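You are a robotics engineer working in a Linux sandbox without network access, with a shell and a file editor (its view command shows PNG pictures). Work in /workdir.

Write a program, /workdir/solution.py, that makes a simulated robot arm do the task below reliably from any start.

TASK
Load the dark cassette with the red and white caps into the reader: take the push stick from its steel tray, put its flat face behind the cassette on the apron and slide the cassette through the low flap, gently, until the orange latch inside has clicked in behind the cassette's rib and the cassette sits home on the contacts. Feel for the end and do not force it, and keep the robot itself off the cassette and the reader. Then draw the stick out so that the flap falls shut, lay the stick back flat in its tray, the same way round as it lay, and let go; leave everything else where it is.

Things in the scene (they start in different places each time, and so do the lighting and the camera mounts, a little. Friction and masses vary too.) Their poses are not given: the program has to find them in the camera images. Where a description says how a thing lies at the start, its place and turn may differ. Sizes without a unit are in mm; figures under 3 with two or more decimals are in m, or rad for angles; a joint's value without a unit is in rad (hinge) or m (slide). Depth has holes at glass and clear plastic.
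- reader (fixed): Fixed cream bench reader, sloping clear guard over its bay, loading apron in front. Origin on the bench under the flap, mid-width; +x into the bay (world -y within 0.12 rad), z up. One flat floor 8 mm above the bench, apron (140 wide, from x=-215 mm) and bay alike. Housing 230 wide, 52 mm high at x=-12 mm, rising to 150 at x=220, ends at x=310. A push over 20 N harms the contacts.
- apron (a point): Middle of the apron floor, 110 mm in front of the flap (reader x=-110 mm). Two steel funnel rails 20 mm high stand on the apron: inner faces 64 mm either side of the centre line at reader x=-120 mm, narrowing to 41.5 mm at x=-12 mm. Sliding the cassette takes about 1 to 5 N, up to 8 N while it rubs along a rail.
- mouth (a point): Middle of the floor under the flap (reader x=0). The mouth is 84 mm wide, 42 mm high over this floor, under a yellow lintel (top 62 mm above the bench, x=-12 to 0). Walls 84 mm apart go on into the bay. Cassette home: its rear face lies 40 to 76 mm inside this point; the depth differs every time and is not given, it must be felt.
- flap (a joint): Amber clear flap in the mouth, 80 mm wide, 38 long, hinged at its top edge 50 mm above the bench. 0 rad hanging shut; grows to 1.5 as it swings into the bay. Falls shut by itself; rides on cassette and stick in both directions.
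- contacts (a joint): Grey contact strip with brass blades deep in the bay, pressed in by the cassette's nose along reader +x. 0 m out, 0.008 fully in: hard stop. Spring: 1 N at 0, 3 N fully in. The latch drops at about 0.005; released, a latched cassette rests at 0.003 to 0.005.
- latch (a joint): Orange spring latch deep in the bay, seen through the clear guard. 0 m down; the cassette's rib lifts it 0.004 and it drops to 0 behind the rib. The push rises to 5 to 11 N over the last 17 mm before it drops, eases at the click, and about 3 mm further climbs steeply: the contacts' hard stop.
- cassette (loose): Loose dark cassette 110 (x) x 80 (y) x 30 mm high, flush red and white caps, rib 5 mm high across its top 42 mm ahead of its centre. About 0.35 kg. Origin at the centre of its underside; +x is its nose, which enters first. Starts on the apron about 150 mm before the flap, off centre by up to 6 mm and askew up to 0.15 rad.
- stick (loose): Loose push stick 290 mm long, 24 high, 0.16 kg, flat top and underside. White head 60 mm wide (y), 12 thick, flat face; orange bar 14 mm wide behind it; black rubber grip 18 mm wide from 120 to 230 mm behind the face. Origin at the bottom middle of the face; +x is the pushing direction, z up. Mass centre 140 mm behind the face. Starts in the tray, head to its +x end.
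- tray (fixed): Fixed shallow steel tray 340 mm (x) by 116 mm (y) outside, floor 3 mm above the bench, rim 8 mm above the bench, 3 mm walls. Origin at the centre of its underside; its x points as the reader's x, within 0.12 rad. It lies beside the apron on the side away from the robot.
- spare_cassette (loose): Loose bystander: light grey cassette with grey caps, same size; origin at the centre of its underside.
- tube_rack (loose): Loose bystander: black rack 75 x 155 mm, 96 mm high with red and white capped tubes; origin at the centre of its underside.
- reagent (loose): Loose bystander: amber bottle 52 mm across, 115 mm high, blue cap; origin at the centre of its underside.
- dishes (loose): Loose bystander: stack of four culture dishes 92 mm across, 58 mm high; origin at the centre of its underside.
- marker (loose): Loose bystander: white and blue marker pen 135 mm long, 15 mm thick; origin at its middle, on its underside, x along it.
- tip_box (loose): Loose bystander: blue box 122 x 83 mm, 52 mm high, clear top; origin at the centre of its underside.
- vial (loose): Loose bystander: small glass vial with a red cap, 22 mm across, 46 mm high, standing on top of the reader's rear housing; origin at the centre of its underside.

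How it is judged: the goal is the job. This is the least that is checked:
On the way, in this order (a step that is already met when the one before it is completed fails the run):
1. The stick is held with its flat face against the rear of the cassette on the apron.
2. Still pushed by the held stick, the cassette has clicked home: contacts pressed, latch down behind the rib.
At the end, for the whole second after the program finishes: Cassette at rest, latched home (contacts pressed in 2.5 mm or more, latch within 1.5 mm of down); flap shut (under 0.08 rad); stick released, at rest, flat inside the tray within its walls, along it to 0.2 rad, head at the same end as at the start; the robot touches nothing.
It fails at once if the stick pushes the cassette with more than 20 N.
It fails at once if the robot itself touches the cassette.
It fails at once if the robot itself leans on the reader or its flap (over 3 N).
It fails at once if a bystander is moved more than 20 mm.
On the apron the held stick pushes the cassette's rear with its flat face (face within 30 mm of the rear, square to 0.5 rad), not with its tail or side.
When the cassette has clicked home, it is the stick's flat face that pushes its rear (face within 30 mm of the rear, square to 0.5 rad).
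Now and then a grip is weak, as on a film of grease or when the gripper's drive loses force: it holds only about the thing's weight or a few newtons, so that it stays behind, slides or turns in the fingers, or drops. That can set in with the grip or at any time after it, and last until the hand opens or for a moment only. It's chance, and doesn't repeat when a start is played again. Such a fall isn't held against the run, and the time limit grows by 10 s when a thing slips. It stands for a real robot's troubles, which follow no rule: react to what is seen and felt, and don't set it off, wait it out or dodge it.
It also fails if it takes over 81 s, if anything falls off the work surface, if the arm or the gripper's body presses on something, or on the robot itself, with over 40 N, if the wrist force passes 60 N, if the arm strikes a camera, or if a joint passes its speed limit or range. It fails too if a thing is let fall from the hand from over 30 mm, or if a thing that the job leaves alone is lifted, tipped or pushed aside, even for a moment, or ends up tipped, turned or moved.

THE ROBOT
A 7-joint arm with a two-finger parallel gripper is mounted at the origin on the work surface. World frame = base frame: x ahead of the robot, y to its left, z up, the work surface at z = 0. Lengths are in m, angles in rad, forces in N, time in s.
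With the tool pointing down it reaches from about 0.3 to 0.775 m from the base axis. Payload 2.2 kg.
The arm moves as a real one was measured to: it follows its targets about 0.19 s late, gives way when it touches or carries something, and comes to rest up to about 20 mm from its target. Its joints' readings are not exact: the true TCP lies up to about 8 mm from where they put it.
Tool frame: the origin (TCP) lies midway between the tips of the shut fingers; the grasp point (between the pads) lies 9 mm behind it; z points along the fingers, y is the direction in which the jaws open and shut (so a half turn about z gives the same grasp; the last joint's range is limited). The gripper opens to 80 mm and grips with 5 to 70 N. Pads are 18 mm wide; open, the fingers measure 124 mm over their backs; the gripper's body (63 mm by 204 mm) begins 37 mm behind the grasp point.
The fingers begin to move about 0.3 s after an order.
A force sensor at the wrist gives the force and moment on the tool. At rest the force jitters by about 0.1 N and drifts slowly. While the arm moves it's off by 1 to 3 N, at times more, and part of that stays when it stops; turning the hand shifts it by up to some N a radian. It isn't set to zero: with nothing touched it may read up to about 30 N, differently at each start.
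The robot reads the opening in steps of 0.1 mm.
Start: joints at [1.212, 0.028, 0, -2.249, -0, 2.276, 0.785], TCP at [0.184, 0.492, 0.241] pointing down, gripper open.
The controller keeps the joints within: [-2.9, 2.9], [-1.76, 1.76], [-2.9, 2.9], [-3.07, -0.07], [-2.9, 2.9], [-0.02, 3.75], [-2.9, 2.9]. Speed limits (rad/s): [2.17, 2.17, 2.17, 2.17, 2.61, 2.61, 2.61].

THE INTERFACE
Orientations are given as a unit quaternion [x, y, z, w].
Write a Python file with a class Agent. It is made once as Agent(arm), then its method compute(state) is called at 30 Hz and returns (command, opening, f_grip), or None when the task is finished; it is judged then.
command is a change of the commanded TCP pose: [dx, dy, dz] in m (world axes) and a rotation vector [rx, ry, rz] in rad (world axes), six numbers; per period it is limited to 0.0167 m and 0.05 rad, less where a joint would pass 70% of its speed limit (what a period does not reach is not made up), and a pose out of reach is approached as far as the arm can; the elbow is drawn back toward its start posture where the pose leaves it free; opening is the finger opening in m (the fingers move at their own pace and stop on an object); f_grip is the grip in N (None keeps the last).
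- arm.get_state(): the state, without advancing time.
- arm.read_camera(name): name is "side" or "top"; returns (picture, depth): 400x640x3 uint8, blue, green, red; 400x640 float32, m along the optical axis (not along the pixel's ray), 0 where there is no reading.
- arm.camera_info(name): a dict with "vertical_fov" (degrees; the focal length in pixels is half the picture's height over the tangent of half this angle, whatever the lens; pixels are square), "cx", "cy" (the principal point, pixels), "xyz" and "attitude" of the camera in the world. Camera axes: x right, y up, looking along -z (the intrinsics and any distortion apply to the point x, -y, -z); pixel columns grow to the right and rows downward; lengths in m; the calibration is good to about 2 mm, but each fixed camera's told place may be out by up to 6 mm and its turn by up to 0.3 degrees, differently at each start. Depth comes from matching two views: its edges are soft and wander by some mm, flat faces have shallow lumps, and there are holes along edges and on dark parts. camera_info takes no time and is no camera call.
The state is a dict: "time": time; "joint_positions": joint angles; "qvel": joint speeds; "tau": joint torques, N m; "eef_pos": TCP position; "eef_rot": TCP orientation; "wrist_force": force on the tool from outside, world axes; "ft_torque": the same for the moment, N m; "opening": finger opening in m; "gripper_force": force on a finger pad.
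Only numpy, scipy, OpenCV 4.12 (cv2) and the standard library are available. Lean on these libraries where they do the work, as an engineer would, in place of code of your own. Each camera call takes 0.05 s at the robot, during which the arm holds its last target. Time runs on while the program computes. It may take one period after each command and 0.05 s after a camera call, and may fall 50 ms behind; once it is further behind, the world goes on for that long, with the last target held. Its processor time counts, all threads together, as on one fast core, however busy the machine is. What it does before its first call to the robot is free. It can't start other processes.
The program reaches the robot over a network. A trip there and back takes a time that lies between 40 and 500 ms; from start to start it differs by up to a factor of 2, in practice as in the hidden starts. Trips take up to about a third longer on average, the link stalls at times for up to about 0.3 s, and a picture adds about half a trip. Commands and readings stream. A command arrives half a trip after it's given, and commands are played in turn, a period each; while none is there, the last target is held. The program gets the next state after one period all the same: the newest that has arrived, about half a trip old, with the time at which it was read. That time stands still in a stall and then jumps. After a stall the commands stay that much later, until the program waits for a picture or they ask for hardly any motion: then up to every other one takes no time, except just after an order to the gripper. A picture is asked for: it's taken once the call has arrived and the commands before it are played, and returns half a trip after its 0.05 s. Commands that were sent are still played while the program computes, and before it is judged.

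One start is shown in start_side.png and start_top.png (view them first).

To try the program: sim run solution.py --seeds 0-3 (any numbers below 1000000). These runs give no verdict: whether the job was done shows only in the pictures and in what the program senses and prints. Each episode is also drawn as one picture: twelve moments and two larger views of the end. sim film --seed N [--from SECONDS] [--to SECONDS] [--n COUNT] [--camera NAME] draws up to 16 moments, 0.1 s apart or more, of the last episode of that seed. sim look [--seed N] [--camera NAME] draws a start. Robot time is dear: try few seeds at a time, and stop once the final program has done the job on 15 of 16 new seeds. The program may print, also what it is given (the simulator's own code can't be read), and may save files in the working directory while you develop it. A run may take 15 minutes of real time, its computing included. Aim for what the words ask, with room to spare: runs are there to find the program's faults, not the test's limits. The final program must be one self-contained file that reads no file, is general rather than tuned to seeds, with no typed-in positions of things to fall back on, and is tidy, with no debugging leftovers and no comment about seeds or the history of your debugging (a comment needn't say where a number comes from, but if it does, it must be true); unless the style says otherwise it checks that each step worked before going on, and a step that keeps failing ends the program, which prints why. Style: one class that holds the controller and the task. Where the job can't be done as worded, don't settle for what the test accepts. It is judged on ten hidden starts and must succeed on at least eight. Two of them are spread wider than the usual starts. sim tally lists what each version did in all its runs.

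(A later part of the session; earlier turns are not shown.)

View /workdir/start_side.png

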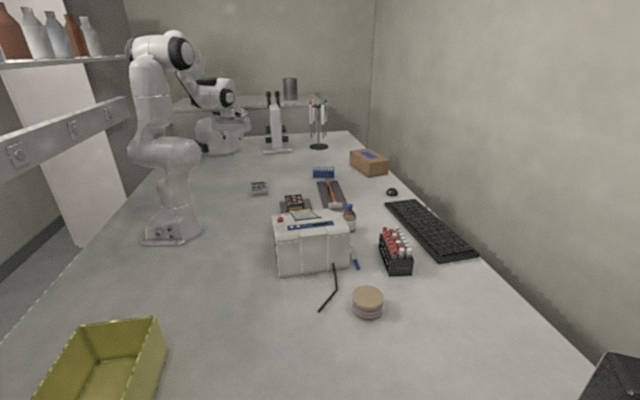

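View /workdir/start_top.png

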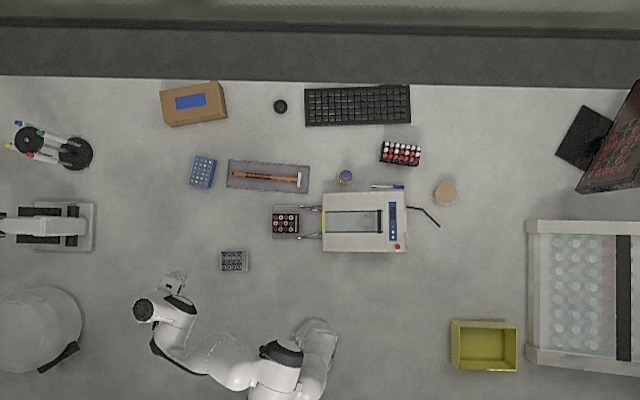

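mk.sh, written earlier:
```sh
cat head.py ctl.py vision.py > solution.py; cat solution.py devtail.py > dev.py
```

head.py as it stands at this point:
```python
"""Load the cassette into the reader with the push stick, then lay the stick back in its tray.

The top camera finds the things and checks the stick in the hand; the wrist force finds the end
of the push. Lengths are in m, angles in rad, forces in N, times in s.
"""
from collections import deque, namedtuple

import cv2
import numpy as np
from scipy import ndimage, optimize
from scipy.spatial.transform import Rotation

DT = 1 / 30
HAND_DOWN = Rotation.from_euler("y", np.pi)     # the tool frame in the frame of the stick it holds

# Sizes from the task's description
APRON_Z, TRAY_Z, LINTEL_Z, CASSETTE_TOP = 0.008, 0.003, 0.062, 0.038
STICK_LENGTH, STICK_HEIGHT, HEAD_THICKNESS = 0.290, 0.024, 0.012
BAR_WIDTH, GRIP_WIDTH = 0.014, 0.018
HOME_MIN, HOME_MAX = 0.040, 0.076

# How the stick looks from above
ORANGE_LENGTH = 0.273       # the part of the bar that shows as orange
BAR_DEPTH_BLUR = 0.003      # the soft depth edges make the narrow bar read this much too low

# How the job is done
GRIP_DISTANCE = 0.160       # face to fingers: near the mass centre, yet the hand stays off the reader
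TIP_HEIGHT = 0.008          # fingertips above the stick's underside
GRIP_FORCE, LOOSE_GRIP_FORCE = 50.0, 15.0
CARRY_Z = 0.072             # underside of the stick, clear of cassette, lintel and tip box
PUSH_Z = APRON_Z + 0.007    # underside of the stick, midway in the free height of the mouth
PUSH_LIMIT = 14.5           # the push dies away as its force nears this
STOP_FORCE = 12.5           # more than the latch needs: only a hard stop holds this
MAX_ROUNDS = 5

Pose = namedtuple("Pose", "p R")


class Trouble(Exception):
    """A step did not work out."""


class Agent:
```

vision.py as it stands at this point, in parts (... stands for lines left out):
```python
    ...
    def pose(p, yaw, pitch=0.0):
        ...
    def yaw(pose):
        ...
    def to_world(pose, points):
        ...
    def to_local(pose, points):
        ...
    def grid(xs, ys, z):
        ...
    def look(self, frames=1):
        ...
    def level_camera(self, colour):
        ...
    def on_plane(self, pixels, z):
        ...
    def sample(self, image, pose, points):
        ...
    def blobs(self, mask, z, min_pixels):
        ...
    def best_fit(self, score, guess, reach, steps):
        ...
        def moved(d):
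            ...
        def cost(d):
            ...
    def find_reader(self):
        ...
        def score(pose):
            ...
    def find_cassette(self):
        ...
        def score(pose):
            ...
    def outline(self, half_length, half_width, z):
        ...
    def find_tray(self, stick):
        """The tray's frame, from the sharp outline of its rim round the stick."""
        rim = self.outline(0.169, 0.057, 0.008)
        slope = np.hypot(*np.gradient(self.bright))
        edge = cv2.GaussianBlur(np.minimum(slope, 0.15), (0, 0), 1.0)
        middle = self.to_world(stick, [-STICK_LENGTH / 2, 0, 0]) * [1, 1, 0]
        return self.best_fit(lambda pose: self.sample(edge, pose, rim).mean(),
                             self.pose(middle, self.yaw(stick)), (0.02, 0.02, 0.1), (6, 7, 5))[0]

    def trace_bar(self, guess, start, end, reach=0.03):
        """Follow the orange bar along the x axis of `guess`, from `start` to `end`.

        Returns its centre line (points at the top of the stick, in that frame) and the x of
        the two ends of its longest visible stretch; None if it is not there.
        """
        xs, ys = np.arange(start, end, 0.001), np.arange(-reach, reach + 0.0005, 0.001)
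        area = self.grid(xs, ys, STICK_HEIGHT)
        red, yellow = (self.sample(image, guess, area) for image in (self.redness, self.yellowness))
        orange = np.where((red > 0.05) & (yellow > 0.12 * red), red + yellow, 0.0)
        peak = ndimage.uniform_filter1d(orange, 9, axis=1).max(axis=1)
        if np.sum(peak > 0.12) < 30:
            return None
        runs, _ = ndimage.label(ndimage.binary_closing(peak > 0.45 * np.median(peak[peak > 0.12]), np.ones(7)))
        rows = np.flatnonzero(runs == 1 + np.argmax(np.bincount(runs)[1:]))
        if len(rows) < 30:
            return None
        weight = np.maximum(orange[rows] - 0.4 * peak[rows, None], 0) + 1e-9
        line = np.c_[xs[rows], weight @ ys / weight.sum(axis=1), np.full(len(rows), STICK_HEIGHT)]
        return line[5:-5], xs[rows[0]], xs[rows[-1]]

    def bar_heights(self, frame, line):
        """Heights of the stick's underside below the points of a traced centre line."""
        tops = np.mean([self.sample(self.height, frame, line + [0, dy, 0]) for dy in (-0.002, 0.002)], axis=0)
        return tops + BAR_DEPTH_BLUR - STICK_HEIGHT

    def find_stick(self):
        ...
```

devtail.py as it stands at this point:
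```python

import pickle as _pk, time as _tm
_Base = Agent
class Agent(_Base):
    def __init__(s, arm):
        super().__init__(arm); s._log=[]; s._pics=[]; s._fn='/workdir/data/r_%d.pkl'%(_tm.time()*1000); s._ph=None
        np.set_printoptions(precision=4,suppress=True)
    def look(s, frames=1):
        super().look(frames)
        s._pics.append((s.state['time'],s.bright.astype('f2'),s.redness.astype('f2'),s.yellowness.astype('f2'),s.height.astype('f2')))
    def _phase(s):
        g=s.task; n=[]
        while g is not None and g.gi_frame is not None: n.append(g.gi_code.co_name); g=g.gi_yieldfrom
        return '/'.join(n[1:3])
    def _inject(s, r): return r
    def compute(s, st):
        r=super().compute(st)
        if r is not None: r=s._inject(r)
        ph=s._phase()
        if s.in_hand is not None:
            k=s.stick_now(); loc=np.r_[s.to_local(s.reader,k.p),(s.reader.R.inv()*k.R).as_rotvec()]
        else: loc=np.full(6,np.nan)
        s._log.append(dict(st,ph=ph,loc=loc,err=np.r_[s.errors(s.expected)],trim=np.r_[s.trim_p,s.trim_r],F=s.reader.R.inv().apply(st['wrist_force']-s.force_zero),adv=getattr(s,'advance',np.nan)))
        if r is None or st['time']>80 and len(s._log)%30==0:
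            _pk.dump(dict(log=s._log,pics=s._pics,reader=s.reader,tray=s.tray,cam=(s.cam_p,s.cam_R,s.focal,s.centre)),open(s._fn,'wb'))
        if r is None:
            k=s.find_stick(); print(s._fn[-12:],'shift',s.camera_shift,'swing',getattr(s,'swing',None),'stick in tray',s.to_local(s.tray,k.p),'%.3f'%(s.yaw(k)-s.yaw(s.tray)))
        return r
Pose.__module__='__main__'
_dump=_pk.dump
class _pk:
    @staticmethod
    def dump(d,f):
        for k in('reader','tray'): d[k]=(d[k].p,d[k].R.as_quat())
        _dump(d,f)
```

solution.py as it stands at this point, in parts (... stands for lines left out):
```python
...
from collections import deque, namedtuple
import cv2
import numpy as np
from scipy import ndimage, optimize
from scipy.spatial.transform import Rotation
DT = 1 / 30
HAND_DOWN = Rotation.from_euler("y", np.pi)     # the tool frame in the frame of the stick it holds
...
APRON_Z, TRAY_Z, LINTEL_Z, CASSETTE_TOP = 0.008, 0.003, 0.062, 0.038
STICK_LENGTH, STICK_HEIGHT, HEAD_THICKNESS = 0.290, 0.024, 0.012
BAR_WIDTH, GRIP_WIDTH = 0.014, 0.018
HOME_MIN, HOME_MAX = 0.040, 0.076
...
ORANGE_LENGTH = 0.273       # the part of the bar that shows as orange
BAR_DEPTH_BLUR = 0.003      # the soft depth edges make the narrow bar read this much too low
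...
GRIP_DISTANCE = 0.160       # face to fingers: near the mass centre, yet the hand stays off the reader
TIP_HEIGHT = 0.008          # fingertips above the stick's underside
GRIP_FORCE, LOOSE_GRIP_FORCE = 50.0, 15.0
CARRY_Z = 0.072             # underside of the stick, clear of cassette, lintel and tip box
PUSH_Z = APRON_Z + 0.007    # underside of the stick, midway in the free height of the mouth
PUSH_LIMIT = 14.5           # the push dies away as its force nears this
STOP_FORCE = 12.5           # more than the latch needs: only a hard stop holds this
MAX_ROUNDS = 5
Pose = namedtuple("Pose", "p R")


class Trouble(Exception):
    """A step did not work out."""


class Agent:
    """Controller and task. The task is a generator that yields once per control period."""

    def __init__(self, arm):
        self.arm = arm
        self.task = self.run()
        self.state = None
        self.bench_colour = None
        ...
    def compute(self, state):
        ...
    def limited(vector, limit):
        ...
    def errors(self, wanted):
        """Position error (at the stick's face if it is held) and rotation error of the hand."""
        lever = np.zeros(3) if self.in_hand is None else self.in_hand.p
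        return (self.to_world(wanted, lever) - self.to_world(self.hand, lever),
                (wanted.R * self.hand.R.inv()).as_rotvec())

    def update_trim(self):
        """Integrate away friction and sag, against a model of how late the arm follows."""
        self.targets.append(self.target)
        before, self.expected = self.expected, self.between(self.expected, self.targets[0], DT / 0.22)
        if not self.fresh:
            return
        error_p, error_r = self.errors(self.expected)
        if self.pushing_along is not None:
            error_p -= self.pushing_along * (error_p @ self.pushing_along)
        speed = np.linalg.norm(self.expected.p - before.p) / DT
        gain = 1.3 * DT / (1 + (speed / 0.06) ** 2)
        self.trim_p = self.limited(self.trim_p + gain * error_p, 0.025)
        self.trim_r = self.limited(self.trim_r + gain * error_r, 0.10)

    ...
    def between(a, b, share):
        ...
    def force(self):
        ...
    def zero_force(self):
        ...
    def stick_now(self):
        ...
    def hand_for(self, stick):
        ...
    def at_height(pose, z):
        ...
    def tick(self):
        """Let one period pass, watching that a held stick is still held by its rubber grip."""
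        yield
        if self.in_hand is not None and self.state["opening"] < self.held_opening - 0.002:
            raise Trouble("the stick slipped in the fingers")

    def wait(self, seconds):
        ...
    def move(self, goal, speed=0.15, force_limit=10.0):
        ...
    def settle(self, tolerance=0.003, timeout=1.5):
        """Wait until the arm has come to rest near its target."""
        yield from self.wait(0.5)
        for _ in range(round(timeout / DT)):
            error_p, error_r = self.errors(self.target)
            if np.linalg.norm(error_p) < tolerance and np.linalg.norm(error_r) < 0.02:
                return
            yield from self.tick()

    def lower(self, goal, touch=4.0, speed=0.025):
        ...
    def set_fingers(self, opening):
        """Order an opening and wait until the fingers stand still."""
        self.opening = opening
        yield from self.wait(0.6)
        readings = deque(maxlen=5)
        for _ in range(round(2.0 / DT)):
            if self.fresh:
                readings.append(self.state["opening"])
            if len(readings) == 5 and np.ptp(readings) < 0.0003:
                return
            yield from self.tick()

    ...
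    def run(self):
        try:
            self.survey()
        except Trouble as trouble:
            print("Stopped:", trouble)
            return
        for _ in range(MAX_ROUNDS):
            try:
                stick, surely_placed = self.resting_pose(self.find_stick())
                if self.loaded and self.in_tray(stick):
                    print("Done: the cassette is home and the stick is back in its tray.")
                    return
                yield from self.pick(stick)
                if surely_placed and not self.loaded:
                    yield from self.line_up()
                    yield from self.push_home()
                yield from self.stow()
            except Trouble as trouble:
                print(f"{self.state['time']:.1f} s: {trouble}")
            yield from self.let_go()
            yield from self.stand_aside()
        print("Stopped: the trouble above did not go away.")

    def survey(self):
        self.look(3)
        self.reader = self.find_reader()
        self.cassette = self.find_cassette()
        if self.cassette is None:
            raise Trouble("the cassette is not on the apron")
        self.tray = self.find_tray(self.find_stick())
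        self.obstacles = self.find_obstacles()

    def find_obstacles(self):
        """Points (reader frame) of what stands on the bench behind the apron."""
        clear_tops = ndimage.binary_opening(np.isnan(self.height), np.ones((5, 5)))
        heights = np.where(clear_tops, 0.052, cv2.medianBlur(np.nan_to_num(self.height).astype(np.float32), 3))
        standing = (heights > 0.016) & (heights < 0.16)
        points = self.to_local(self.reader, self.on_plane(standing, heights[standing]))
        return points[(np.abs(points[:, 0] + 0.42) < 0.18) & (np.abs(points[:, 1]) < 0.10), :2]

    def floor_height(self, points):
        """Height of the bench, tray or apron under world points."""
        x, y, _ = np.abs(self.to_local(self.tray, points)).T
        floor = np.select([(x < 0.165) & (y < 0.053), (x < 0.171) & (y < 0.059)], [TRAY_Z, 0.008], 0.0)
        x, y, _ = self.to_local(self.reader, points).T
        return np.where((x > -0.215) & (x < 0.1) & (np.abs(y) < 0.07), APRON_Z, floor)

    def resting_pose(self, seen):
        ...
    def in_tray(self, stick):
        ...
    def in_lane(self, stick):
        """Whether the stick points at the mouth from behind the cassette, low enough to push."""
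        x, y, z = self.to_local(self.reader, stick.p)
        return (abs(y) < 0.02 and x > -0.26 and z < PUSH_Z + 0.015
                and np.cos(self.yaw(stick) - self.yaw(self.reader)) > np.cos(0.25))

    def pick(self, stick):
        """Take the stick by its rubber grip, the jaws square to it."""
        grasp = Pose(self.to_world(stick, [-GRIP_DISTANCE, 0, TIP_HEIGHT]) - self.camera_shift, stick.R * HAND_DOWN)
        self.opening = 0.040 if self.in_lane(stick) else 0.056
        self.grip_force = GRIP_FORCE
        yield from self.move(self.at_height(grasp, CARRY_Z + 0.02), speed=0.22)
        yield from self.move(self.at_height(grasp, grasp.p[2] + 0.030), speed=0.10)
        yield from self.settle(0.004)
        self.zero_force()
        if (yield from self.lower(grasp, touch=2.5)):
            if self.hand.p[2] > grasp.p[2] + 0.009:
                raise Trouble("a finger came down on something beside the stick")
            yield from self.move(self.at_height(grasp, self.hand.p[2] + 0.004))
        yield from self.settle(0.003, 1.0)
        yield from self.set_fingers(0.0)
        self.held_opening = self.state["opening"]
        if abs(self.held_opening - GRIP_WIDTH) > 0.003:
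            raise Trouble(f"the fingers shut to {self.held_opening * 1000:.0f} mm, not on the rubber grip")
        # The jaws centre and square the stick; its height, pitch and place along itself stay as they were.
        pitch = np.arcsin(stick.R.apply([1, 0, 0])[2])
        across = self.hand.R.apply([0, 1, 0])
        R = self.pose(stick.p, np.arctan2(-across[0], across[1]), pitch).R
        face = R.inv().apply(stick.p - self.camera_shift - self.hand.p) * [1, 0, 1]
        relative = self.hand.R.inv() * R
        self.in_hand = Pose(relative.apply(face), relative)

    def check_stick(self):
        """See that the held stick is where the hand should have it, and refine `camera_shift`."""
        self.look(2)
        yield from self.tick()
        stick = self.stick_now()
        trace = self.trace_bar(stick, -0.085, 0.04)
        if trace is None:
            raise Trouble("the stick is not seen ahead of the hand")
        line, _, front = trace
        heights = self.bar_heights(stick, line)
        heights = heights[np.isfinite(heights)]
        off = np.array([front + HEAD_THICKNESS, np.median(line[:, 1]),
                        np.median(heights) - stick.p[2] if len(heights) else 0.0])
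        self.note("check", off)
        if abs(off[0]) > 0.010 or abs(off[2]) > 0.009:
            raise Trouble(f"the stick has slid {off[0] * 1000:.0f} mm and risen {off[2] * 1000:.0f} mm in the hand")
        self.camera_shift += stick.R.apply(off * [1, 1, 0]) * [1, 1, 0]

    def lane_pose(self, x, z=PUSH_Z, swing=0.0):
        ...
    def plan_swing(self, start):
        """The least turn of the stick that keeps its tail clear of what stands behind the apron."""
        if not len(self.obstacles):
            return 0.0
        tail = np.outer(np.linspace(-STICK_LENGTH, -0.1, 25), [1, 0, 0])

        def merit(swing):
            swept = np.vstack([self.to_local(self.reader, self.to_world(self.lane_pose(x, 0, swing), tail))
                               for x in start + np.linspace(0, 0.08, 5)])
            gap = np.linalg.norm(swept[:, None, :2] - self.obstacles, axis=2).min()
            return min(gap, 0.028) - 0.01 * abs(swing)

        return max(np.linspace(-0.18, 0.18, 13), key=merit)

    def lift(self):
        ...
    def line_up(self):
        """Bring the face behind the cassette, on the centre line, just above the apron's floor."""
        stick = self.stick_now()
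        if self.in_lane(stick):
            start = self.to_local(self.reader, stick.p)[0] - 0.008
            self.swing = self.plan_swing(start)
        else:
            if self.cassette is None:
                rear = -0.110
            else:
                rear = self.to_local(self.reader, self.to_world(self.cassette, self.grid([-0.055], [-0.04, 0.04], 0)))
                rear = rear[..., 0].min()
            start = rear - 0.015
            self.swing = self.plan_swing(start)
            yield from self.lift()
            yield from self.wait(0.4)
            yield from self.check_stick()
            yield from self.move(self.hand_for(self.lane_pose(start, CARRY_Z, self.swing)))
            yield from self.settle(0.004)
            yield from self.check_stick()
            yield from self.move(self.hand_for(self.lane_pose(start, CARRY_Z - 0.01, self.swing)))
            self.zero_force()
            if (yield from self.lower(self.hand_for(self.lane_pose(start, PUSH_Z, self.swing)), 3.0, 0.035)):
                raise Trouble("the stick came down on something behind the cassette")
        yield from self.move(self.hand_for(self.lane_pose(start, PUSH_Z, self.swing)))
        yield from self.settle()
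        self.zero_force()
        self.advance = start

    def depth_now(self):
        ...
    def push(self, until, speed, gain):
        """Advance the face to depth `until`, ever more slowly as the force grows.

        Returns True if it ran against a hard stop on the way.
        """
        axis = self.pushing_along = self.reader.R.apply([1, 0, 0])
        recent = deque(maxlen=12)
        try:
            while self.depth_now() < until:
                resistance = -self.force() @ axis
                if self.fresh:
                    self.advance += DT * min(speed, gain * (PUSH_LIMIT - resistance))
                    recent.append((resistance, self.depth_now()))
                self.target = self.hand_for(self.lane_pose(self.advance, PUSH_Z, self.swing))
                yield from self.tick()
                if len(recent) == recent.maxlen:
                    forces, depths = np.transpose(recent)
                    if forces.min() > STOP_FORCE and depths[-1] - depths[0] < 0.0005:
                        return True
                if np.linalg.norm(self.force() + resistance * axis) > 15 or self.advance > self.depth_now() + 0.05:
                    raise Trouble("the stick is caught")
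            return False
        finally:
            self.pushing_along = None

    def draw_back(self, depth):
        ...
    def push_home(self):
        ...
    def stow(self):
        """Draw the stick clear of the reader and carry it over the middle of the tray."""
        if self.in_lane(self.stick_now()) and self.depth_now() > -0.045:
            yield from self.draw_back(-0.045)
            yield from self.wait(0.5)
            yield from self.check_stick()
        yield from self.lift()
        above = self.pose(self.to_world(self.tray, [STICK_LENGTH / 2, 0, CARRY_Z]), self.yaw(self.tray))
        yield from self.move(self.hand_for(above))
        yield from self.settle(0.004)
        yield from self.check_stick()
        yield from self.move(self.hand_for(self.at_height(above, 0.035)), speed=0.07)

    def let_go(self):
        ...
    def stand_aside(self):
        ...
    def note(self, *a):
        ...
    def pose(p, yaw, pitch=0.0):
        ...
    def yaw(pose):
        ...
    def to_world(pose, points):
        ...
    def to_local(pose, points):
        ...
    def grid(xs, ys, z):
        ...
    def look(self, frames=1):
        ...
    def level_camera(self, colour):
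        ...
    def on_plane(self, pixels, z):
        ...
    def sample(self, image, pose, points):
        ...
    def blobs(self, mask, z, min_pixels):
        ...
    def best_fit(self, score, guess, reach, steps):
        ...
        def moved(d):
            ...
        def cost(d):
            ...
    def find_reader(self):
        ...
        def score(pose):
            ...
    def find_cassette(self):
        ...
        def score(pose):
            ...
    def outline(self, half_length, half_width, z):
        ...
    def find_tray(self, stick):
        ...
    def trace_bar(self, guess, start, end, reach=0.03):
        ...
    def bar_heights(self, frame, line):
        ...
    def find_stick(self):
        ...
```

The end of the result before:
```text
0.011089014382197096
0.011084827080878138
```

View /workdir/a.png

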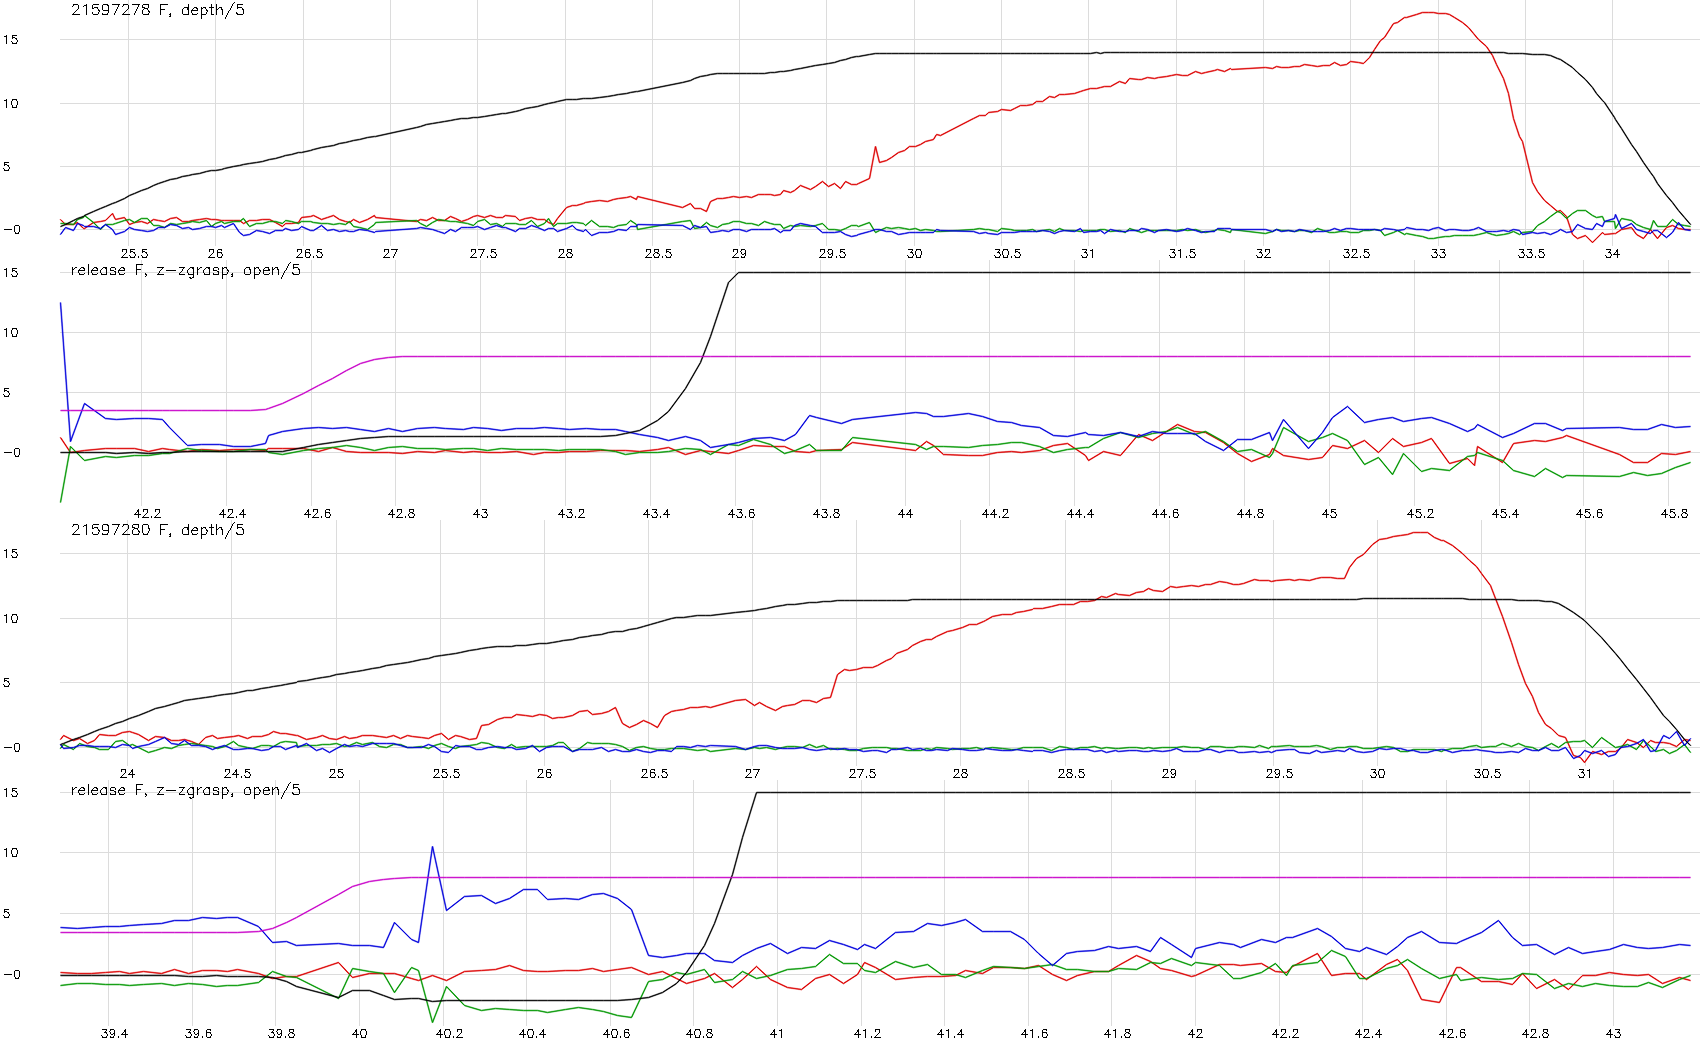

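```bash
cd /workdir; cat > head.py <<'E'
"""Load the cassette into the reader with the push stick, then lay the stick back in its tray.

The top camera finds the things and checks the stick in the hand; the wrist force finds the end
of the push. Whenever a step goes wrong, the stick is laid down, found again and gripped afresh.
Lengths are in m, angles in rad, forces in N, times in s.
"""
from collections import deque, namedtuple

import cv2
import numpy as np
from scipy import ndimage, optimize
from scipy.spatial.transform import Rotation

DT = 1 / 30
HAND_DOWN = Rotation.from_euler("y", np.pi)     # the tool frame in the frame of the stick it holds

# Sizes from the task's description
APRON_Z, APRON_START = 0.008, -0.215
TRAY_Z, RIM_Z, RAIL_Z, CASSETTE_TOP, LINTEL_Z = 0.003, 0.008, 0.028, 0.038, 0.062
STICK_LENGTH, STICK_HEIGHT, HEAD_THICKNESS, MASS_CENTRE = 0.290, 0.024, 0.012, 0.140
BAR_WIDTH, GRIP_WIDTH = 0.014, 0.018
HOME_MIN, HOME_MAX = 0.040, 0.076

# How the stick looks from above
ORANGE_LENGTH = 0.273       # the part of the bar that shows as orange
BAR_HEIGHT_SHARE = 0.90     # soft depth edges make the narrow bar read this share of its height

# How the job is done
GRIP_DISTANCES = (0.160, 0.180, 0.200, 0.215)   # face to fingers, the best first
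TIP_HEIGHT = 0.007          # fingertips above the stick's underside
GRIP_FORCE, LOOSE_GRIP_FORCE = 50.0, 8.0
WIDE_OPENING, NARROW_OPENING = 0.052, 0.040
CARRY_Z = 0.070             # underside of the stick, clear of cassette, lintel and tip box
PUSH_LIMIT = 14.0           # the push dies away as its force nears this
STOP_FORCE = 11.8           # more than the latch needs: only a hard stop holds this
MAX_ROUNDS = 5

Pose = namedtuple("Pose", "p R")


class Trouble(Exception):
    """A step did not work out."""


class Agent:
E
cat > ctl.py <<'E'
    """Controller and task. The task is a generator that yields once per control period."""

    def __init__(self, arm):
        self.arm = arm
        self.task = self.run()
        self.state = None
        self.bench_colour = None
        self.opening, self.grip_force = WIDE_OPENING, GRIP_FORCE
        self.forces = deque(maxlen=8)
        self.force_zero = np.zeros(3)
        self.shift = np.zeros(3)    # a place in the scene, less the arm's reading of that place
        self.height_probed = False
        self.in_hand = None         # the stick's frame in the tool frame while it is held
        self.held_opening = 0.0
        self.soft_axis = None       # direction in which the arm is left to give way
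        self.swing = 0.0
        self.loaded = False

    # ------------------------------------------------------------------ controller

    def compute(self, state):
        self.fresh = self.state is None or state["time"] > self.state["time"]
        self.hand = Pose(np.array(state["eef_pos"]), Rotation.from_quat(state["eef_rot"]))
        if self.state is None:
            self.target = self.sent = self.expected = self.hand
            self.targets = deque([self.hand], maxlen=7)
            self.trim_p, self.trim_r = np.zeros(3), np.zeros(3)
        self.state = state
        if self.fresh:
            self.forces.append(np.array(state["wrist_force"]))
        try:
            next(self.task)
        except StopIteration:
            return None
        self.update_trim()
        step = self.limited(self.target.p + self.trim_p - self.sent.p, 0.015)
        turn = Rotation.from_rotvec(self.trim_r) * self.target.R * self.sent.R.inv()
        turn = self.limited(turn.as_rotvec(), 0.04)
        self.sent = Pose(self.sent.p + step, Rotation.from_rotvec(turn) * self.sent.R)
        return np.r_[step, turn], self.opening, self.grip_force

    def update_trim(self):
        """Integrate away friction and sag, against a model of how late the arm follows."""
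        self.targets.append(self.target)
        before, self.expected = self.expected, self.between(self.expected, self.targets[0], DT / 0.22)
        if not self.fresh:
            return
        error_p, error_r = self.errors(self.expected)
        gain = 1.3 * DT
        if self.soft_axis is None:
            speed = np.linalg.norm(self.expected.p - before.p) / DT
            gain /= 1 + (speed / 0.06) ** 2
        else:
            error_p -= self.soft_axis * (error_p @ self.soft_axis)
        self.trim_p = self.limited(self.trim_p + gain * error_p, 0.025)
        self.trim_r = self.limited(self.trim_r + gain * error_r, 0.10)

    def errors(self, wanted):
        """Position error (at the stick's face if it is held) and rotation error of the hand."""
        lever = np.zeros(3) if self.in_hand is None else self.in_hand.p
        return (self.to_world(wanted, lever) - self.to_world(self.hand, lever),
                (wanted.R * self.hand.R.inv()).as_rotvec())

    def retarget(self, target):
        """Change the target at once, without the trim working on toward the old one."""
        self.target = self.expected = target
        self.targets = deque([target], maxlen=self.targets.maxlen)

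    def force(self):
        return np.mean(list(self.forces)[-3:], axis=0) - self.force_zero

    def zero_force(self):
        self.force_zero = np.mean(self.forces, axis=0)

    def stick_now(self):
        """Where the arm's readings put the held stick."""
        return Pose(self.to_world(self.hand, self.in_hand.p) + self.shift, self.hand.R * self.in_hand.R)

    def depth_now(self):
        """How far the held stick's face is beyond the mouth."""
        return self.to_local(self.reader, self.stick_now().p)[0]

    def hand_for(self, stick):
        """The hand pose that puts the held stick at `stick`."""
        R = stick.R * self.in_hand.R.inv()
        return Pose(stick.p - self.shift - R.apply(self.in_hand.p), R)

    # ------------------------------------------------------------------ motions

    def tick(self):
        """Let one period pass, watching that a held stick is still held by its rubber grip."""
        yield
        if self.state["opening"] < self.held_opening - 0.002:
            raise Trouble("the stick slipped in the fingers")

    def wait(self, seconds):
        for _ in range(round(seconds / DT)):
            yield from self.tick()

    def move(self, goal, speed=0.15, via=None, force_limit=10.0):
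        """Move the hand smoothly, curving toward the point `via`; an unexpected force stops it."""
        start = self.target
        bow = np.zeros(3) if via is None else via - (start.p + goal.p) / 2
        length = np.linalg.norm(goal.p - start.p) + np.linalg.norm(bow) / 2
        steps = round(max(length / speed, (goal.R * start.R.inv()).magnitude() / 0.5, 0.4) / DT)
        self.zero_force()
        for i in range(1, steps + 1):
            share = (1 - np.cos(np.pi * i / steps)) / 2
            straight = self.between(start, goal, share)
            self.target = Pose(straight.p + 2 * share * (1 - share) * bow, straight.R)
            yield from self.tick()
            if np.linalg.norm(self.force()) > force_limit:
                self.retarget(self.hand)
                raise Trouble("the hand or the stick bumped into something")

    def settle(self, tolerance=0.003, timeout=1.5):
        """Wait until the arm has come to rest near its target."""
        yield from self.wait(0.5)
        for _ in range(round(timeout / DT)):
            error_p, error_r = self.errors(self.target)
            if np.linalg.norm(error_p) < tolerance and np.linalg.norm(error_r) < 0.02:
                return
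            yield from self.tick()

    def lower(self, z, touch, slow_below=-np.inf):
        """Lower the hand to height z. Returns True if something underneath stopped it."""
        waited = 0.0
        while waited < 0.5:
            speed = 0.012 if self.target.p[2] < slow_below else 0.035
            self.target = self.at_height(self.target, max(z, self.target.p[2] - speed * DT * self.fresh))
            waited += DT * (self.target.p[2] <= z)
            yield from self.tick()
            if self.force()[2] > touch:
                self.retarget(self.at_height(self.target, self.hand.p[2]))
                return True
        return False

    def set_fingers(self, opening):
        """Order an opening and wait until the fingers stand still."""
        self.opening = opening
        yield from self.wait(0.7)
        readings = deque(maxlen=5)
        before = self.state["opening"]
        for _ in range(round(1.5 / DT)):
            if self.fresh:
                readings.append(self.state["opening"])
            arrived = abs(self.state["opening"] - opening) < 0.002 or (
                opening < before and self.state["gripper_force"] > 1)
            if arrived and len(readings) == 5 and np.ptp(readings) < 0.0003:
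                return
            yield from self.tick()

    # ------------------------------------------------------------------ task

    def run(self):
        try:
            self.survey()
            for _ in range(MAX_ROUNDS):
                stick, lies_as_modelled = self.resting_pose(self.find_stick())
                if self.loaded and self.in_tray(stick):
                    print("Done: the cassette is home and the stick is back in its tray.")
                    return
                try:
                    yield from self.pick(stick)
                    # A stick picked off an unknown support is first laid flat in the tray.
                    if lies_as_modelled and not self.loaded:
                        yield from self.line_up()
                        yield from self.push_home()
                    yield from self.carry_to_tray()
                except Trouble as trouble:
                    print(f"At {self.state['time']:.1f} s, {trouble}.")
                yield from self.let_go()
                yield from self.stand_aside()
            raise Trouble(f"the job is not done after {MAX_ROUNDS - 1} fresh grips")
        except Trouble as trouble:
            print(f"Stopped: {trouble}.")

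    def survey(self):
        self.look(3)
        self.reader = self.find_reader()
        self.cassette = self.find_cassette()
        if self.cassette is None:
            raise Trouble("the cassette is not on the apron")
        self.tray = self.find_tray(self.find_stick())
        self.obstacles = self.find_obstacles()

    def pick(self, stick):
        """Take the stick by its rubber grip, the jaws square to it."""
        self.opening = WIDE_OPENING if self.in_tray(stick) else NARROW_OPENING
        self.grip_force = GRIP_FORCE
        tips = self.plan_grip(stick)
        grasp = Pose(tips - self.shift, stick.R * HAND_DOWN)
        yield from self.move(self.at_height(grasp, 0.10), speed=0.22)
        yield from self.move(self.at_height(grasp, grasp.p[2] + 0.032), speed=0.10)
        yield from self.settle(0.004)
        self.zero_force()
        if not self.height_probed and self.in_tray(stick):
            yield from self.probe_tray_floor()
            yield from self.move(Pose(tips - self.shift, grasp.R))
        elif (yield from self.lower(grasp.p[2], 2.0, slow_below=grasp.p[2] + 0.006)):
            raise Trouble("a finger came down on something beside the stick")
        yield from self.settle(0.002, 1.0)
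        yield from self.set_fingers(0.0)
        if abs(self.state["opening"] - GRIP_WIDTH) > 0.003:
            raise Trouble(f"the fingers shut to {self.state['opening'] * 1000:.0f} mm, not on the rubber grip")
        self.held_opening = self.state["opening"]
        # The jaws centre and square the stick; its height, pitch and place along itself stay as they were.
        across = self.hand.R.apply([0, 1, 0])
        R = self.pose(stick.p, np.arctan2(-across[0], across[1]), np.arcsin(stick.R.apply([1, 0, 0])[2])).R
        face = R.inv().apply(stick.p - self.shift - self.hand.p) * [1, 0, 1]
        relative = self.hand.R.inv() * R
        self.in_hand = Pose(relative.apply(face), relative)

    def probe_tray_floor(self):
        """Touch the tray's floor lightly with the open fingers to correct the arm's height reading."""
        touched = yield from self.lower(TRAY_Z - 0.014, 2.0, slow_below=TRAY_Z + 0.014)
        if not touched or self.hand.p[2] > TRAY_Z + 0.014:
            raise Trouble("the fingers did not meet the tray's floor where it should be")
        self.shift[2] = TRAY_Z - self.hand.p[2]
        self.height_probed = True

    def check_stick(self):
        """See that the held stick is where the hand should have it, and refine `shift`."""
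        self.look(2)
        yield from self.tick()
        stick = self.stick_now()
        trace = self.trace_bar(stick, -0.080, 0.04)
        if trace is None:
            raise Trouble("the stick is not seen ahead of the hand")
        line, _, front = trace
        slid, aside = front + HEAD_THICKNESS, np.median(line[:, 1])
        risen = self.bar_heights(stick, line) - self.to_world(stick, line * [1, 1, 0])[:, 2]
        risen = np.nanmedian(risen) if np.isfinite(risen).any() else 0.0
        self.note("check", np.array([slid, aside, risen]))
        if abs(slid) > 0.012 or abs(risen) > 0.010:
            raise Trouble(f"the stick's head has moved {slid * 1000:.0f} mm ahead and {risen * 1000:.0f} mm up "
                          "in the hand")
        self.shift[:2] += stick.R.apply([slid, aside, 0])[:2]

    def lift(self):
        stick = self.stick_now()
        yield from self.move(self.hand_for(self.pose([*stick.p[:2], CARRY_Z], self.yaw(stick))), speed=0.08)
        yield from self.wait(0.5)
        yield from self.check_stick()

    def line_up(self):
        """Bring the face behind the cassette, on the centre line, just above the apron's floor."""
        if self.in_lane(self.stick_now()):
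            start = self.depth_now() - 0.008
            self.swing = self.plan_swing(start)
        else:
            start = self.cassette_rear() - 0.015
            self.swing = self.plan_swing(start)
            yield from self.lift()
            # Back first and then across, so that a drooping head would miss the cassette.
            above = self.at_height(self.lane_pose(start), CARRY_Z)
            corner = self.target.p + self.reader.R.apply([start - 0.02 - self.depth_now(), 0, 0])
            yield from self.move(self.hand_for(above), via=corner)
            yield from self.settle(0.004)
            yield from self.check_stick()
            yield from self.move(self.hand_for(above))
            self.zero_force()
            if (yield from self.lower(self.hand_for(self.lane_pose(start)).p[2], 3.0)):
                raise Trouble("the stick came down on something behind the cassette")
        yield from self.move(self.hand_for(self.lane_pose(start)))
        yield from self.settle()
        self.zero_force()

    def push(self, until, speed, gain):
        """Advance the face to depth `until`, ever more slowly as the force grows.

        Returns True if it ran against a hard stop on the way. The force is taken off at the end.
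        """
        axis = self.soft_axis = self.reader.R.apply([1, 0, 0])
        aim = self.depth_now()
        recent = deque(maxlen=10)
        try:
            while self.depth_now() < until:
                resistance = -self.force() @ axis
                if self.fresh:
                    top_speed = np.interp(aim, [0.010, 0.030], [speed, 0.012])
                    aim += DT * min(top_speed, gain * (PUSH_LIMIT - resistance))
                    recent.append((resistance, self.depth_now()))
                self.target = self.hand_for(self.lane_pose(aim))
                yield from self.tick()
                if len(recent) == recent.maxlen:
                    forces, depths = np.transpose(recent)
                    if forces.min() > STOP_FORCE and depths[-1] - depths[0] < 0.0004:
                        return True
                if np.linalg.norm(self.force() + resistance * axis) > 15 or aim > self.depth_now() + 0.07:
                    raise Trouble("the stick is caught")
            return False
        finally:
            self.retarget(self.hand_for(self.lane_pose(self.depth_now())))
            self.soft_axis = None

    def draw_back(self, depth):
        """Draw the face straight back to `depth`."""
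        self.soft_axis = self.reader.R.apply([1, 0, 0])
        try:
            for aim in np.arange(self.depth_now(), depth, -0.04 * DT):
                # Joint friction lifts the stick when the arm reverses, so aim a little low.
                pose = self.lane_pose(aim)
                self.target = self.hand_for(self.at_height(pose, pose.p[2] - 0.002))
                yield from self.tick()
                if self.force() @ self.soft_axis > 15:
                    self.retarget(self.hand)
                    raise Trouble("the stick is caught on its way out")
            yield from self.wait(0.5)
        finally:
            self.soft_axis = None

    def push_home(self):
        for _ in range(3):
            if not (yield from self.push(HOME_MAX + 0.014, 0.032, 0.0025)):
                raise Trouble("no stop was felt, so the stick has slid in the fingers")
            self.note("stop", self.depth_now())
            if self.depth_now() > HOME_MIN - 0.006:
                self.loaded = True
                return
            yield from self.draw_back(self.depth_now() - 0.015)
        raise Trouble("the cassette jams short of home")

    def above_tray(self):
        return self.pose(self.to_world(self.tray, [STICK_LENGTH / 2, 0, CARRY_Z]), self.yaw(self.tray))

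    def carry_to_tray(self):
        """Draw the stick clear of the reader and carry it over the middle of the tray."""
        if self.in_lane(self.stick_now()) and self.depth_now() > -0.045:
            yield from self.draw_back(-0.050)
            yield from self.check_stick()
        yield from self.lift()
        yield from self.move(self.hand_for(self.above_tray()))
        yield from self.settle(0.004)
        yield from self.check_stick()
        yield from self.move(self.hand_for(self.at_height(self.above_tray(), 0.045)), speed=0.07)

    def let_go(self):
        """Lay the stick down, if it is still in the hand, and open the fingers."""
        self.held_opening = 0.0
        if self.in_hand is not None:
            yield from self.wait(0.5)
            if self.state["opening"] > BAR_WIDTH - 0.004:
                yield from self.lay_down()
            self.in_hand = None
        yield from self.set_fingers(min(NARROW_OPENING, self.opening or NARROW_OPENING))

    def lay_down(self):
        """Lower the stick onto the tray's floor or, if it is lined up with the reader, where it is."""
        stick = self.stick_now()
        if not (self.in_lane(self.at_height(stick, APRON_Z)) or self.in_tray(self.at_height(stick, TRAY_Z))):
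            yield from self.move(self.at_height(self.target, 0.12), force_limit=25)
            yield from self.move(self.at_height(self.hand_for(self.above_tray()), 0.12), force_limit=25)
            yield from self.settle(0.004)
            stick = self.stick_now()
        under = self.to_world(stick, np.outer(np.linspace(-0.27, -0.02, 20), [1, 0, 0]))
        floor = self.floor_height(under).max()
        z = self.hand_for(self.pose([*stick.p[:2], floor], self.yaw(stick))).p[2]
        self.zero_force()
        touched = yield from self.lower(z - 0.002, 2.5, slow_below=z + 0.008)
        if touched and self.hand.p[2] > z + 0.006:
            # One end is down early: a loose grip lets the stick swivel flat instead of falling.
            self.grip_force = LOOSE_GRIP_FORCE
            yield from self.wait(0.4)
            yield from self.lower(z, 6.0, slow_below=z + 0.008)
        self.retarget(self.at_height(self.target, self.hand.p[2] + 0.002))

    def stand_aside(self):
        """Rise, leave the camera a free view of tray and apron, and look."""
        yield from self.move(self.at_height(self.target, 0.12), speed=0.12, force_limit=30)
        aside = self.pose(self.to_world(self.reader, [-0.40, -0.16, 0.18]), self.yaw(self.reader))
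        yield from self.move(Pose(aside.p, aside.R * HAND_DOWN), speed=0.25, force_limit=30)
        yield from self.wait(0.4)
        self.look(2)
        self.cassette = self.find_cassette()

    def note(self, *a):
        print('%.1f' % self.state['time'], *a)

    # ------------------------------------------------------------------ the scene's layout

    def floor_height(self, points):
        """Height of the bench, tray or apron under world points."""
        x, y, _ = np.abs(self.to_local(self.tray, points)).T
        floor = np.select([(x < 0.166) & (y < 0.054), (x < 0.171) & (y < 0.059)], [TRAY_Z, RIM_Z], 0.0)
        x, y, _ = self.to_local(self.reader, points).T
        return np.where((x > APRON_START) & (x < 0.1) & (np.abs(y) < 0.07), APRON_Z, floor)

    def keep_off_height(self, points):
        """Height of the reader or the cassette, which the fingers must not touch, under world points."""
        x, y, _ = self.to_local(self.reader, points).T
        rail = np.interp(x, [-0.120, -0.012], [0.064, 0.0415])
        height = np.select([(x > -0.02) & (np.abs(y) < 0.12),
                            (x > -0.125) & (np.abs(y) > rail) & (np.abs(y) < rail + 0.010),
                            (x > APRON_START - 0.004) & (np.abs(y) < 0.074)], [LINTEL_Z, RAIL_Z, APRON_Z], 0.0)
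        if self.cassette is not None:
            x, y, _ = np.abs(self.to_local(self.cassette, points)).T
            height[(x < 0.063) & (y < 0.048)] = CASSETTE_TOP
        return height

    def resting_pose(self, seen):
        """The stick as it would rest on the known floors, if the picture agrees; else as seen."""
        xs = np.linspace(-STICK_LENGTH + 0.005, -0.005, 100)
        floor = self.floor_height(self.to_world(seen, np.outer(xs, [1, 0, 0])))
        # It comes to rest with its mass centre as low as the floor under it allows.
        z, pitch = optimize.linprog([1, -MASS_CENTRE], A_ub=-np.c_[np.ones(len(xs)), xs], b_ub=-floor,
                                    bounds=(None, None)).x
        rest = self.pose([*seen.p[:2], z], self.yaw(seen), pitch)
        ends = [[-0.03, 0, 0], [-0.26, 0, 0]]
        agrees = np.abs(self.to_world(seen, ends) - self.to_world(rest, ends))[:, 2].max() < 0.011
        return (rest if agrees else seen), agrees

    def in_tray(self, stick):
        ends = self.to_local(self.tray, self.to_world(stick, [[0, 0.03, 0], [0, -0.03, 0], [-STICK_LENGTH, 0, 0]]))
        return (np.all(np.abs(ends[:, :2]) < [0.168, 0.055]) and abs(stick.p[2] - TRAY_Z) < 0.008
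                and np.cos(self.yaw(stick) - self.yaw(self.tray)) > np.cos(0.15))

    def in_lane(self, stick):
        """Whether the stick points at the mouth from behind the cassette, low enough to push."""
        x, y, z = self.to_local(self.reader, stick.p)
        return (abs(y) < 0.02 and x > -0.27 and z < 0.028
                and np.cos(self.yaw(stick) - self.yaw(self.reader)) > np.cos(0.25))

    def cassette_rear(self):
        """Reader x of the cassette's rearmost corner; the apron's edge if it is partly hidden."""
        if self.cassette is None:
            return APRON_START
        corners = self.to_world(self.cassette, [[-0.055, -0.04, 0], [-0.055, 0.04, 0]])
        return self.to_local(self.reader, corners)[:, 0].min()

    def lane_pose(self, x, swing=None):
        """The stick with its face on the centre line at depth x.

        It passes the apron's edge high and the mouth midway up; its swing fades out before the rails.
        """
        z = APRON_Z + np.interp(x, [-0.18, -0.10], [0.012, 0.007])
        turn = np.interp(x, [-0.21, -0.14], [self.swing if swing is None else swing, 0])
        return self.pose(self.to_world(self.reader, [x, 0, z]), self.yaw(self.reader) + turn)

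    def plan_swing(self, start):
        """The least turn of the stick that keeps its tail clear of what stands behind the apron."""
        tail = np.outer(np.linspace(-STICK_LENGTH, -0.1, 25), [1, 0, 0])

        def merit(swing):
            swept = np.vstack([self.to_world(self.lane_pose(x, swing), tail) for x in start + np.linspace(0, 0.08, 5)])
            gap = self.obstacles.query(swept[:, :2])[0].min()
            return min(gap, 0.028) - 0.01 * abs(swing)

        return max(np.linspace(-0.18, 0.18, 13), key=merit)

    def plan_grip(self, stick):
        """Where to put the fingertips so that the open fingers are clear of reader and cassette."""
        reach = self.opening / 2 + 0.024
        fingers = self.grid([-0.012, 0, 0.012], np.linspace(-reach, reach, 21), 0).reshape(-1, 3)
        for distance in GRIP_DISTANCES:
            tips = self.to_world(stick, [-distance, 0, TIP_HEIGHT])
            under = self.to_world(Pose(tips, stick.R), fingers)
            extra = max(0.0, self.keep_off_height(under).max() + 0.006 - tips[2])
            if extra < 0.008:
                return tips + [0, 0, extra]
        raise Trouble("the fingers have no room beside the stick")

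E
python3 - <<'E'
s=open('/workdir/vision.py').read()
s=s.replace("return tops + BAR_DEPTH_BLUR - STICK_HEIGHT","return tops / BAR_HEIGHT_SHARE - STICK_HEIGHT")
s=s.replace('''    @staticmethod
    def grid(''','''    @staticmethod
    def at_height(pose, z):
        return Pose(np.r_[pose.p[:2], z], pose.R)

    @staticmethod
    def between(a, b, share):
        return Pose(a.p + share * (b.p - a.p), Rotation.from_rotvec(share * (b.R * a.R.inv()).as_rotvec()) * a.R)

    @staticmethod
    def limited(vector, limit):
        return vector * min(1.0, limit / max(np.linalg.norm(vector), 1e-12))

    @staticmethod
    def grid(''')
s=s.replace('''    def trace_bar(''','''    def find_obstacles(self):
        """A search tree of the places on the bench where something stands."""
        clear_tops = ndimage.binary_opening(np.isnan(self.height), np.ones((5, 5)))
        heights = np.where(clear_tops, 0.052, cv2.medianBlur(np.nan_to_num(self.height).astype(np.float32), 3))
        standing = (heights > 0.016) & (heights < 0.16)
        points = self.on_plane(standing, heights[standing])
        x, y, _ = self.to_local(self.reader, points).T
        behind_apron = (x < -0.25) & (x > -0.62) & (np.abs(y) < 0.10)
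        return spatial.KDTree(points[behind_apron, :2])

    def trace_bar(''').replace("places on the bench where","places behind the apron where").replace("self.outline(0.169, 0.057, 0.008)","self.outline(0.169, 0.057, RIM_Z)")
open('/workdir/vision.py','w').write(s)
E
sed -i 's/import ndimage, optimize/import ndimage, optimize, spatial/' head.py; sed -i 's/camera_shift/shift/' devtail.py; sed -i 's/yield from self.set_fingers(min(NARROW_OPENING, self.opening or NARROW_OPENING))/yield from self.set_fingers(NARROW_OPENING)/' ctl.py
sh mk.sh; sim run dev.py --seeds 2-5
```

```text
seed 2: ran (50.56 s, 0.1 s of it while the program computed)
  peaks (forces smoothed over 0.04 s; joint_speed as a share of its limit): {'wrist_N': 13.05, 'joint_speed': 0.43}
  printed:
    11.5 check [ 0.     -0.0037  0.0006]
    14.9 check [ 0.002   0.0018 -0.002 ]
    33.1 stop 0.06559214397050939
    37.0 check [ 0.001  -0.0006  0.0015]
    38.7 check [-0.002   0.0016 -0.0085]
    41.7 check [-0.001  -0.0038 -0.0003]
    Done: the cassette is home and the stick is back in its tray.
    21799836.pkl shift [-0.0047  0.0004 -0.006 ] swing 0.0 stick in tray [0.1451 0.0021 0.0007] -0.004
seed 3: ran (46.92 s, 0.1 s of it while the program computed)
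  peaks (forces smoothed over 0.04 s; joint_speed as a share of its limit): {'wrist_N': 13.0, 'joint_speed': 0.44}
  printed:
    11.1 check [-0.001  -0.0036  0.0026]
    14.4 check [ 0.001  -0.0002  0.0016]
    30.3 stop 0.047522769450758166
    33.7 check [ 0.001  -0.0005 -0.0051]
    35.4 check [-0.002   0.0019 -0.0014]
    38.2 check [ 0.     -0.003   0.0005]
    Done: the cassette is home and the stick is back in its tray.
    21799836.pkl shift [-0.0054  0.0003 -0.006 ] swing 0.0 stick in tray [ 0.1449  0.0024 -0.0011] 0.002
seed 4: ran (62.14 s, 0.1 s of it while the program computed)
  peaks (forces smoothed over 0.04 s; joint_speed as a share of its limit): {'wrist_N': 13.63, 'joint_speed': 0.41}
  printed:
    At 10.3 s, the stick slipped in the fingers.
    23.9 check [-0.001  -0.0059 -0.0018]
    27.4 check [-0.001   0.0006  0.0029]
    44.8 stop 0.06318799988106294
    48.7 check [ 0.002  -0.0008  0.0007]
    50.4 check [-0.001   0.0008  0.003 ]
    53.4 check [ 0.     -0.0029  0.0021]
    Done: the cassette is home and the stick is back in its tray.
    21799836.pkl shift [-0.008   0.0021 -0.0061] swing 0.0 stick in tray [0.1469 0.0026 0.0056] -0.000
seed 5: ran (48.71 s, 0.1 s of it while the program computed)
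  peaks (forces smoothed over 0.04 s; joint_speed as a share of its limit): {'wrist_N': 13.09, 'joint_speed': 0.4}
  printed:
    11.2 check [-0.003  -0.0061  0.0021]
    14.9 check [0.     0.0024 0.0018]
    31.3 stop 0.04548400385559129
    34.8 check [ 0.002  -0.0007 -0.0018]
    36.5 check [-0.001   0.001   0.0002]
    39.8 check [-0.001  -0.0035  0.0026]
    Done: the cassette is home and the stick is back in its tray.
    21799837.pkl shift [-0.0068  0.0028 -0.007 ] swing 0.0 stick in tray [0.1482 0.0006 0.0024] -0.001
seed 2 drawn, picture: /workdir/pics/film_18_2.png
seed 3 drawn, picture: /workdir/pics/film_18_3.png
seed 4 drawn, picture: /workdir/pics/film_18_4.png
seed 5 drawn, picture: /workdir/pics/film_18_5.png
4 run
```

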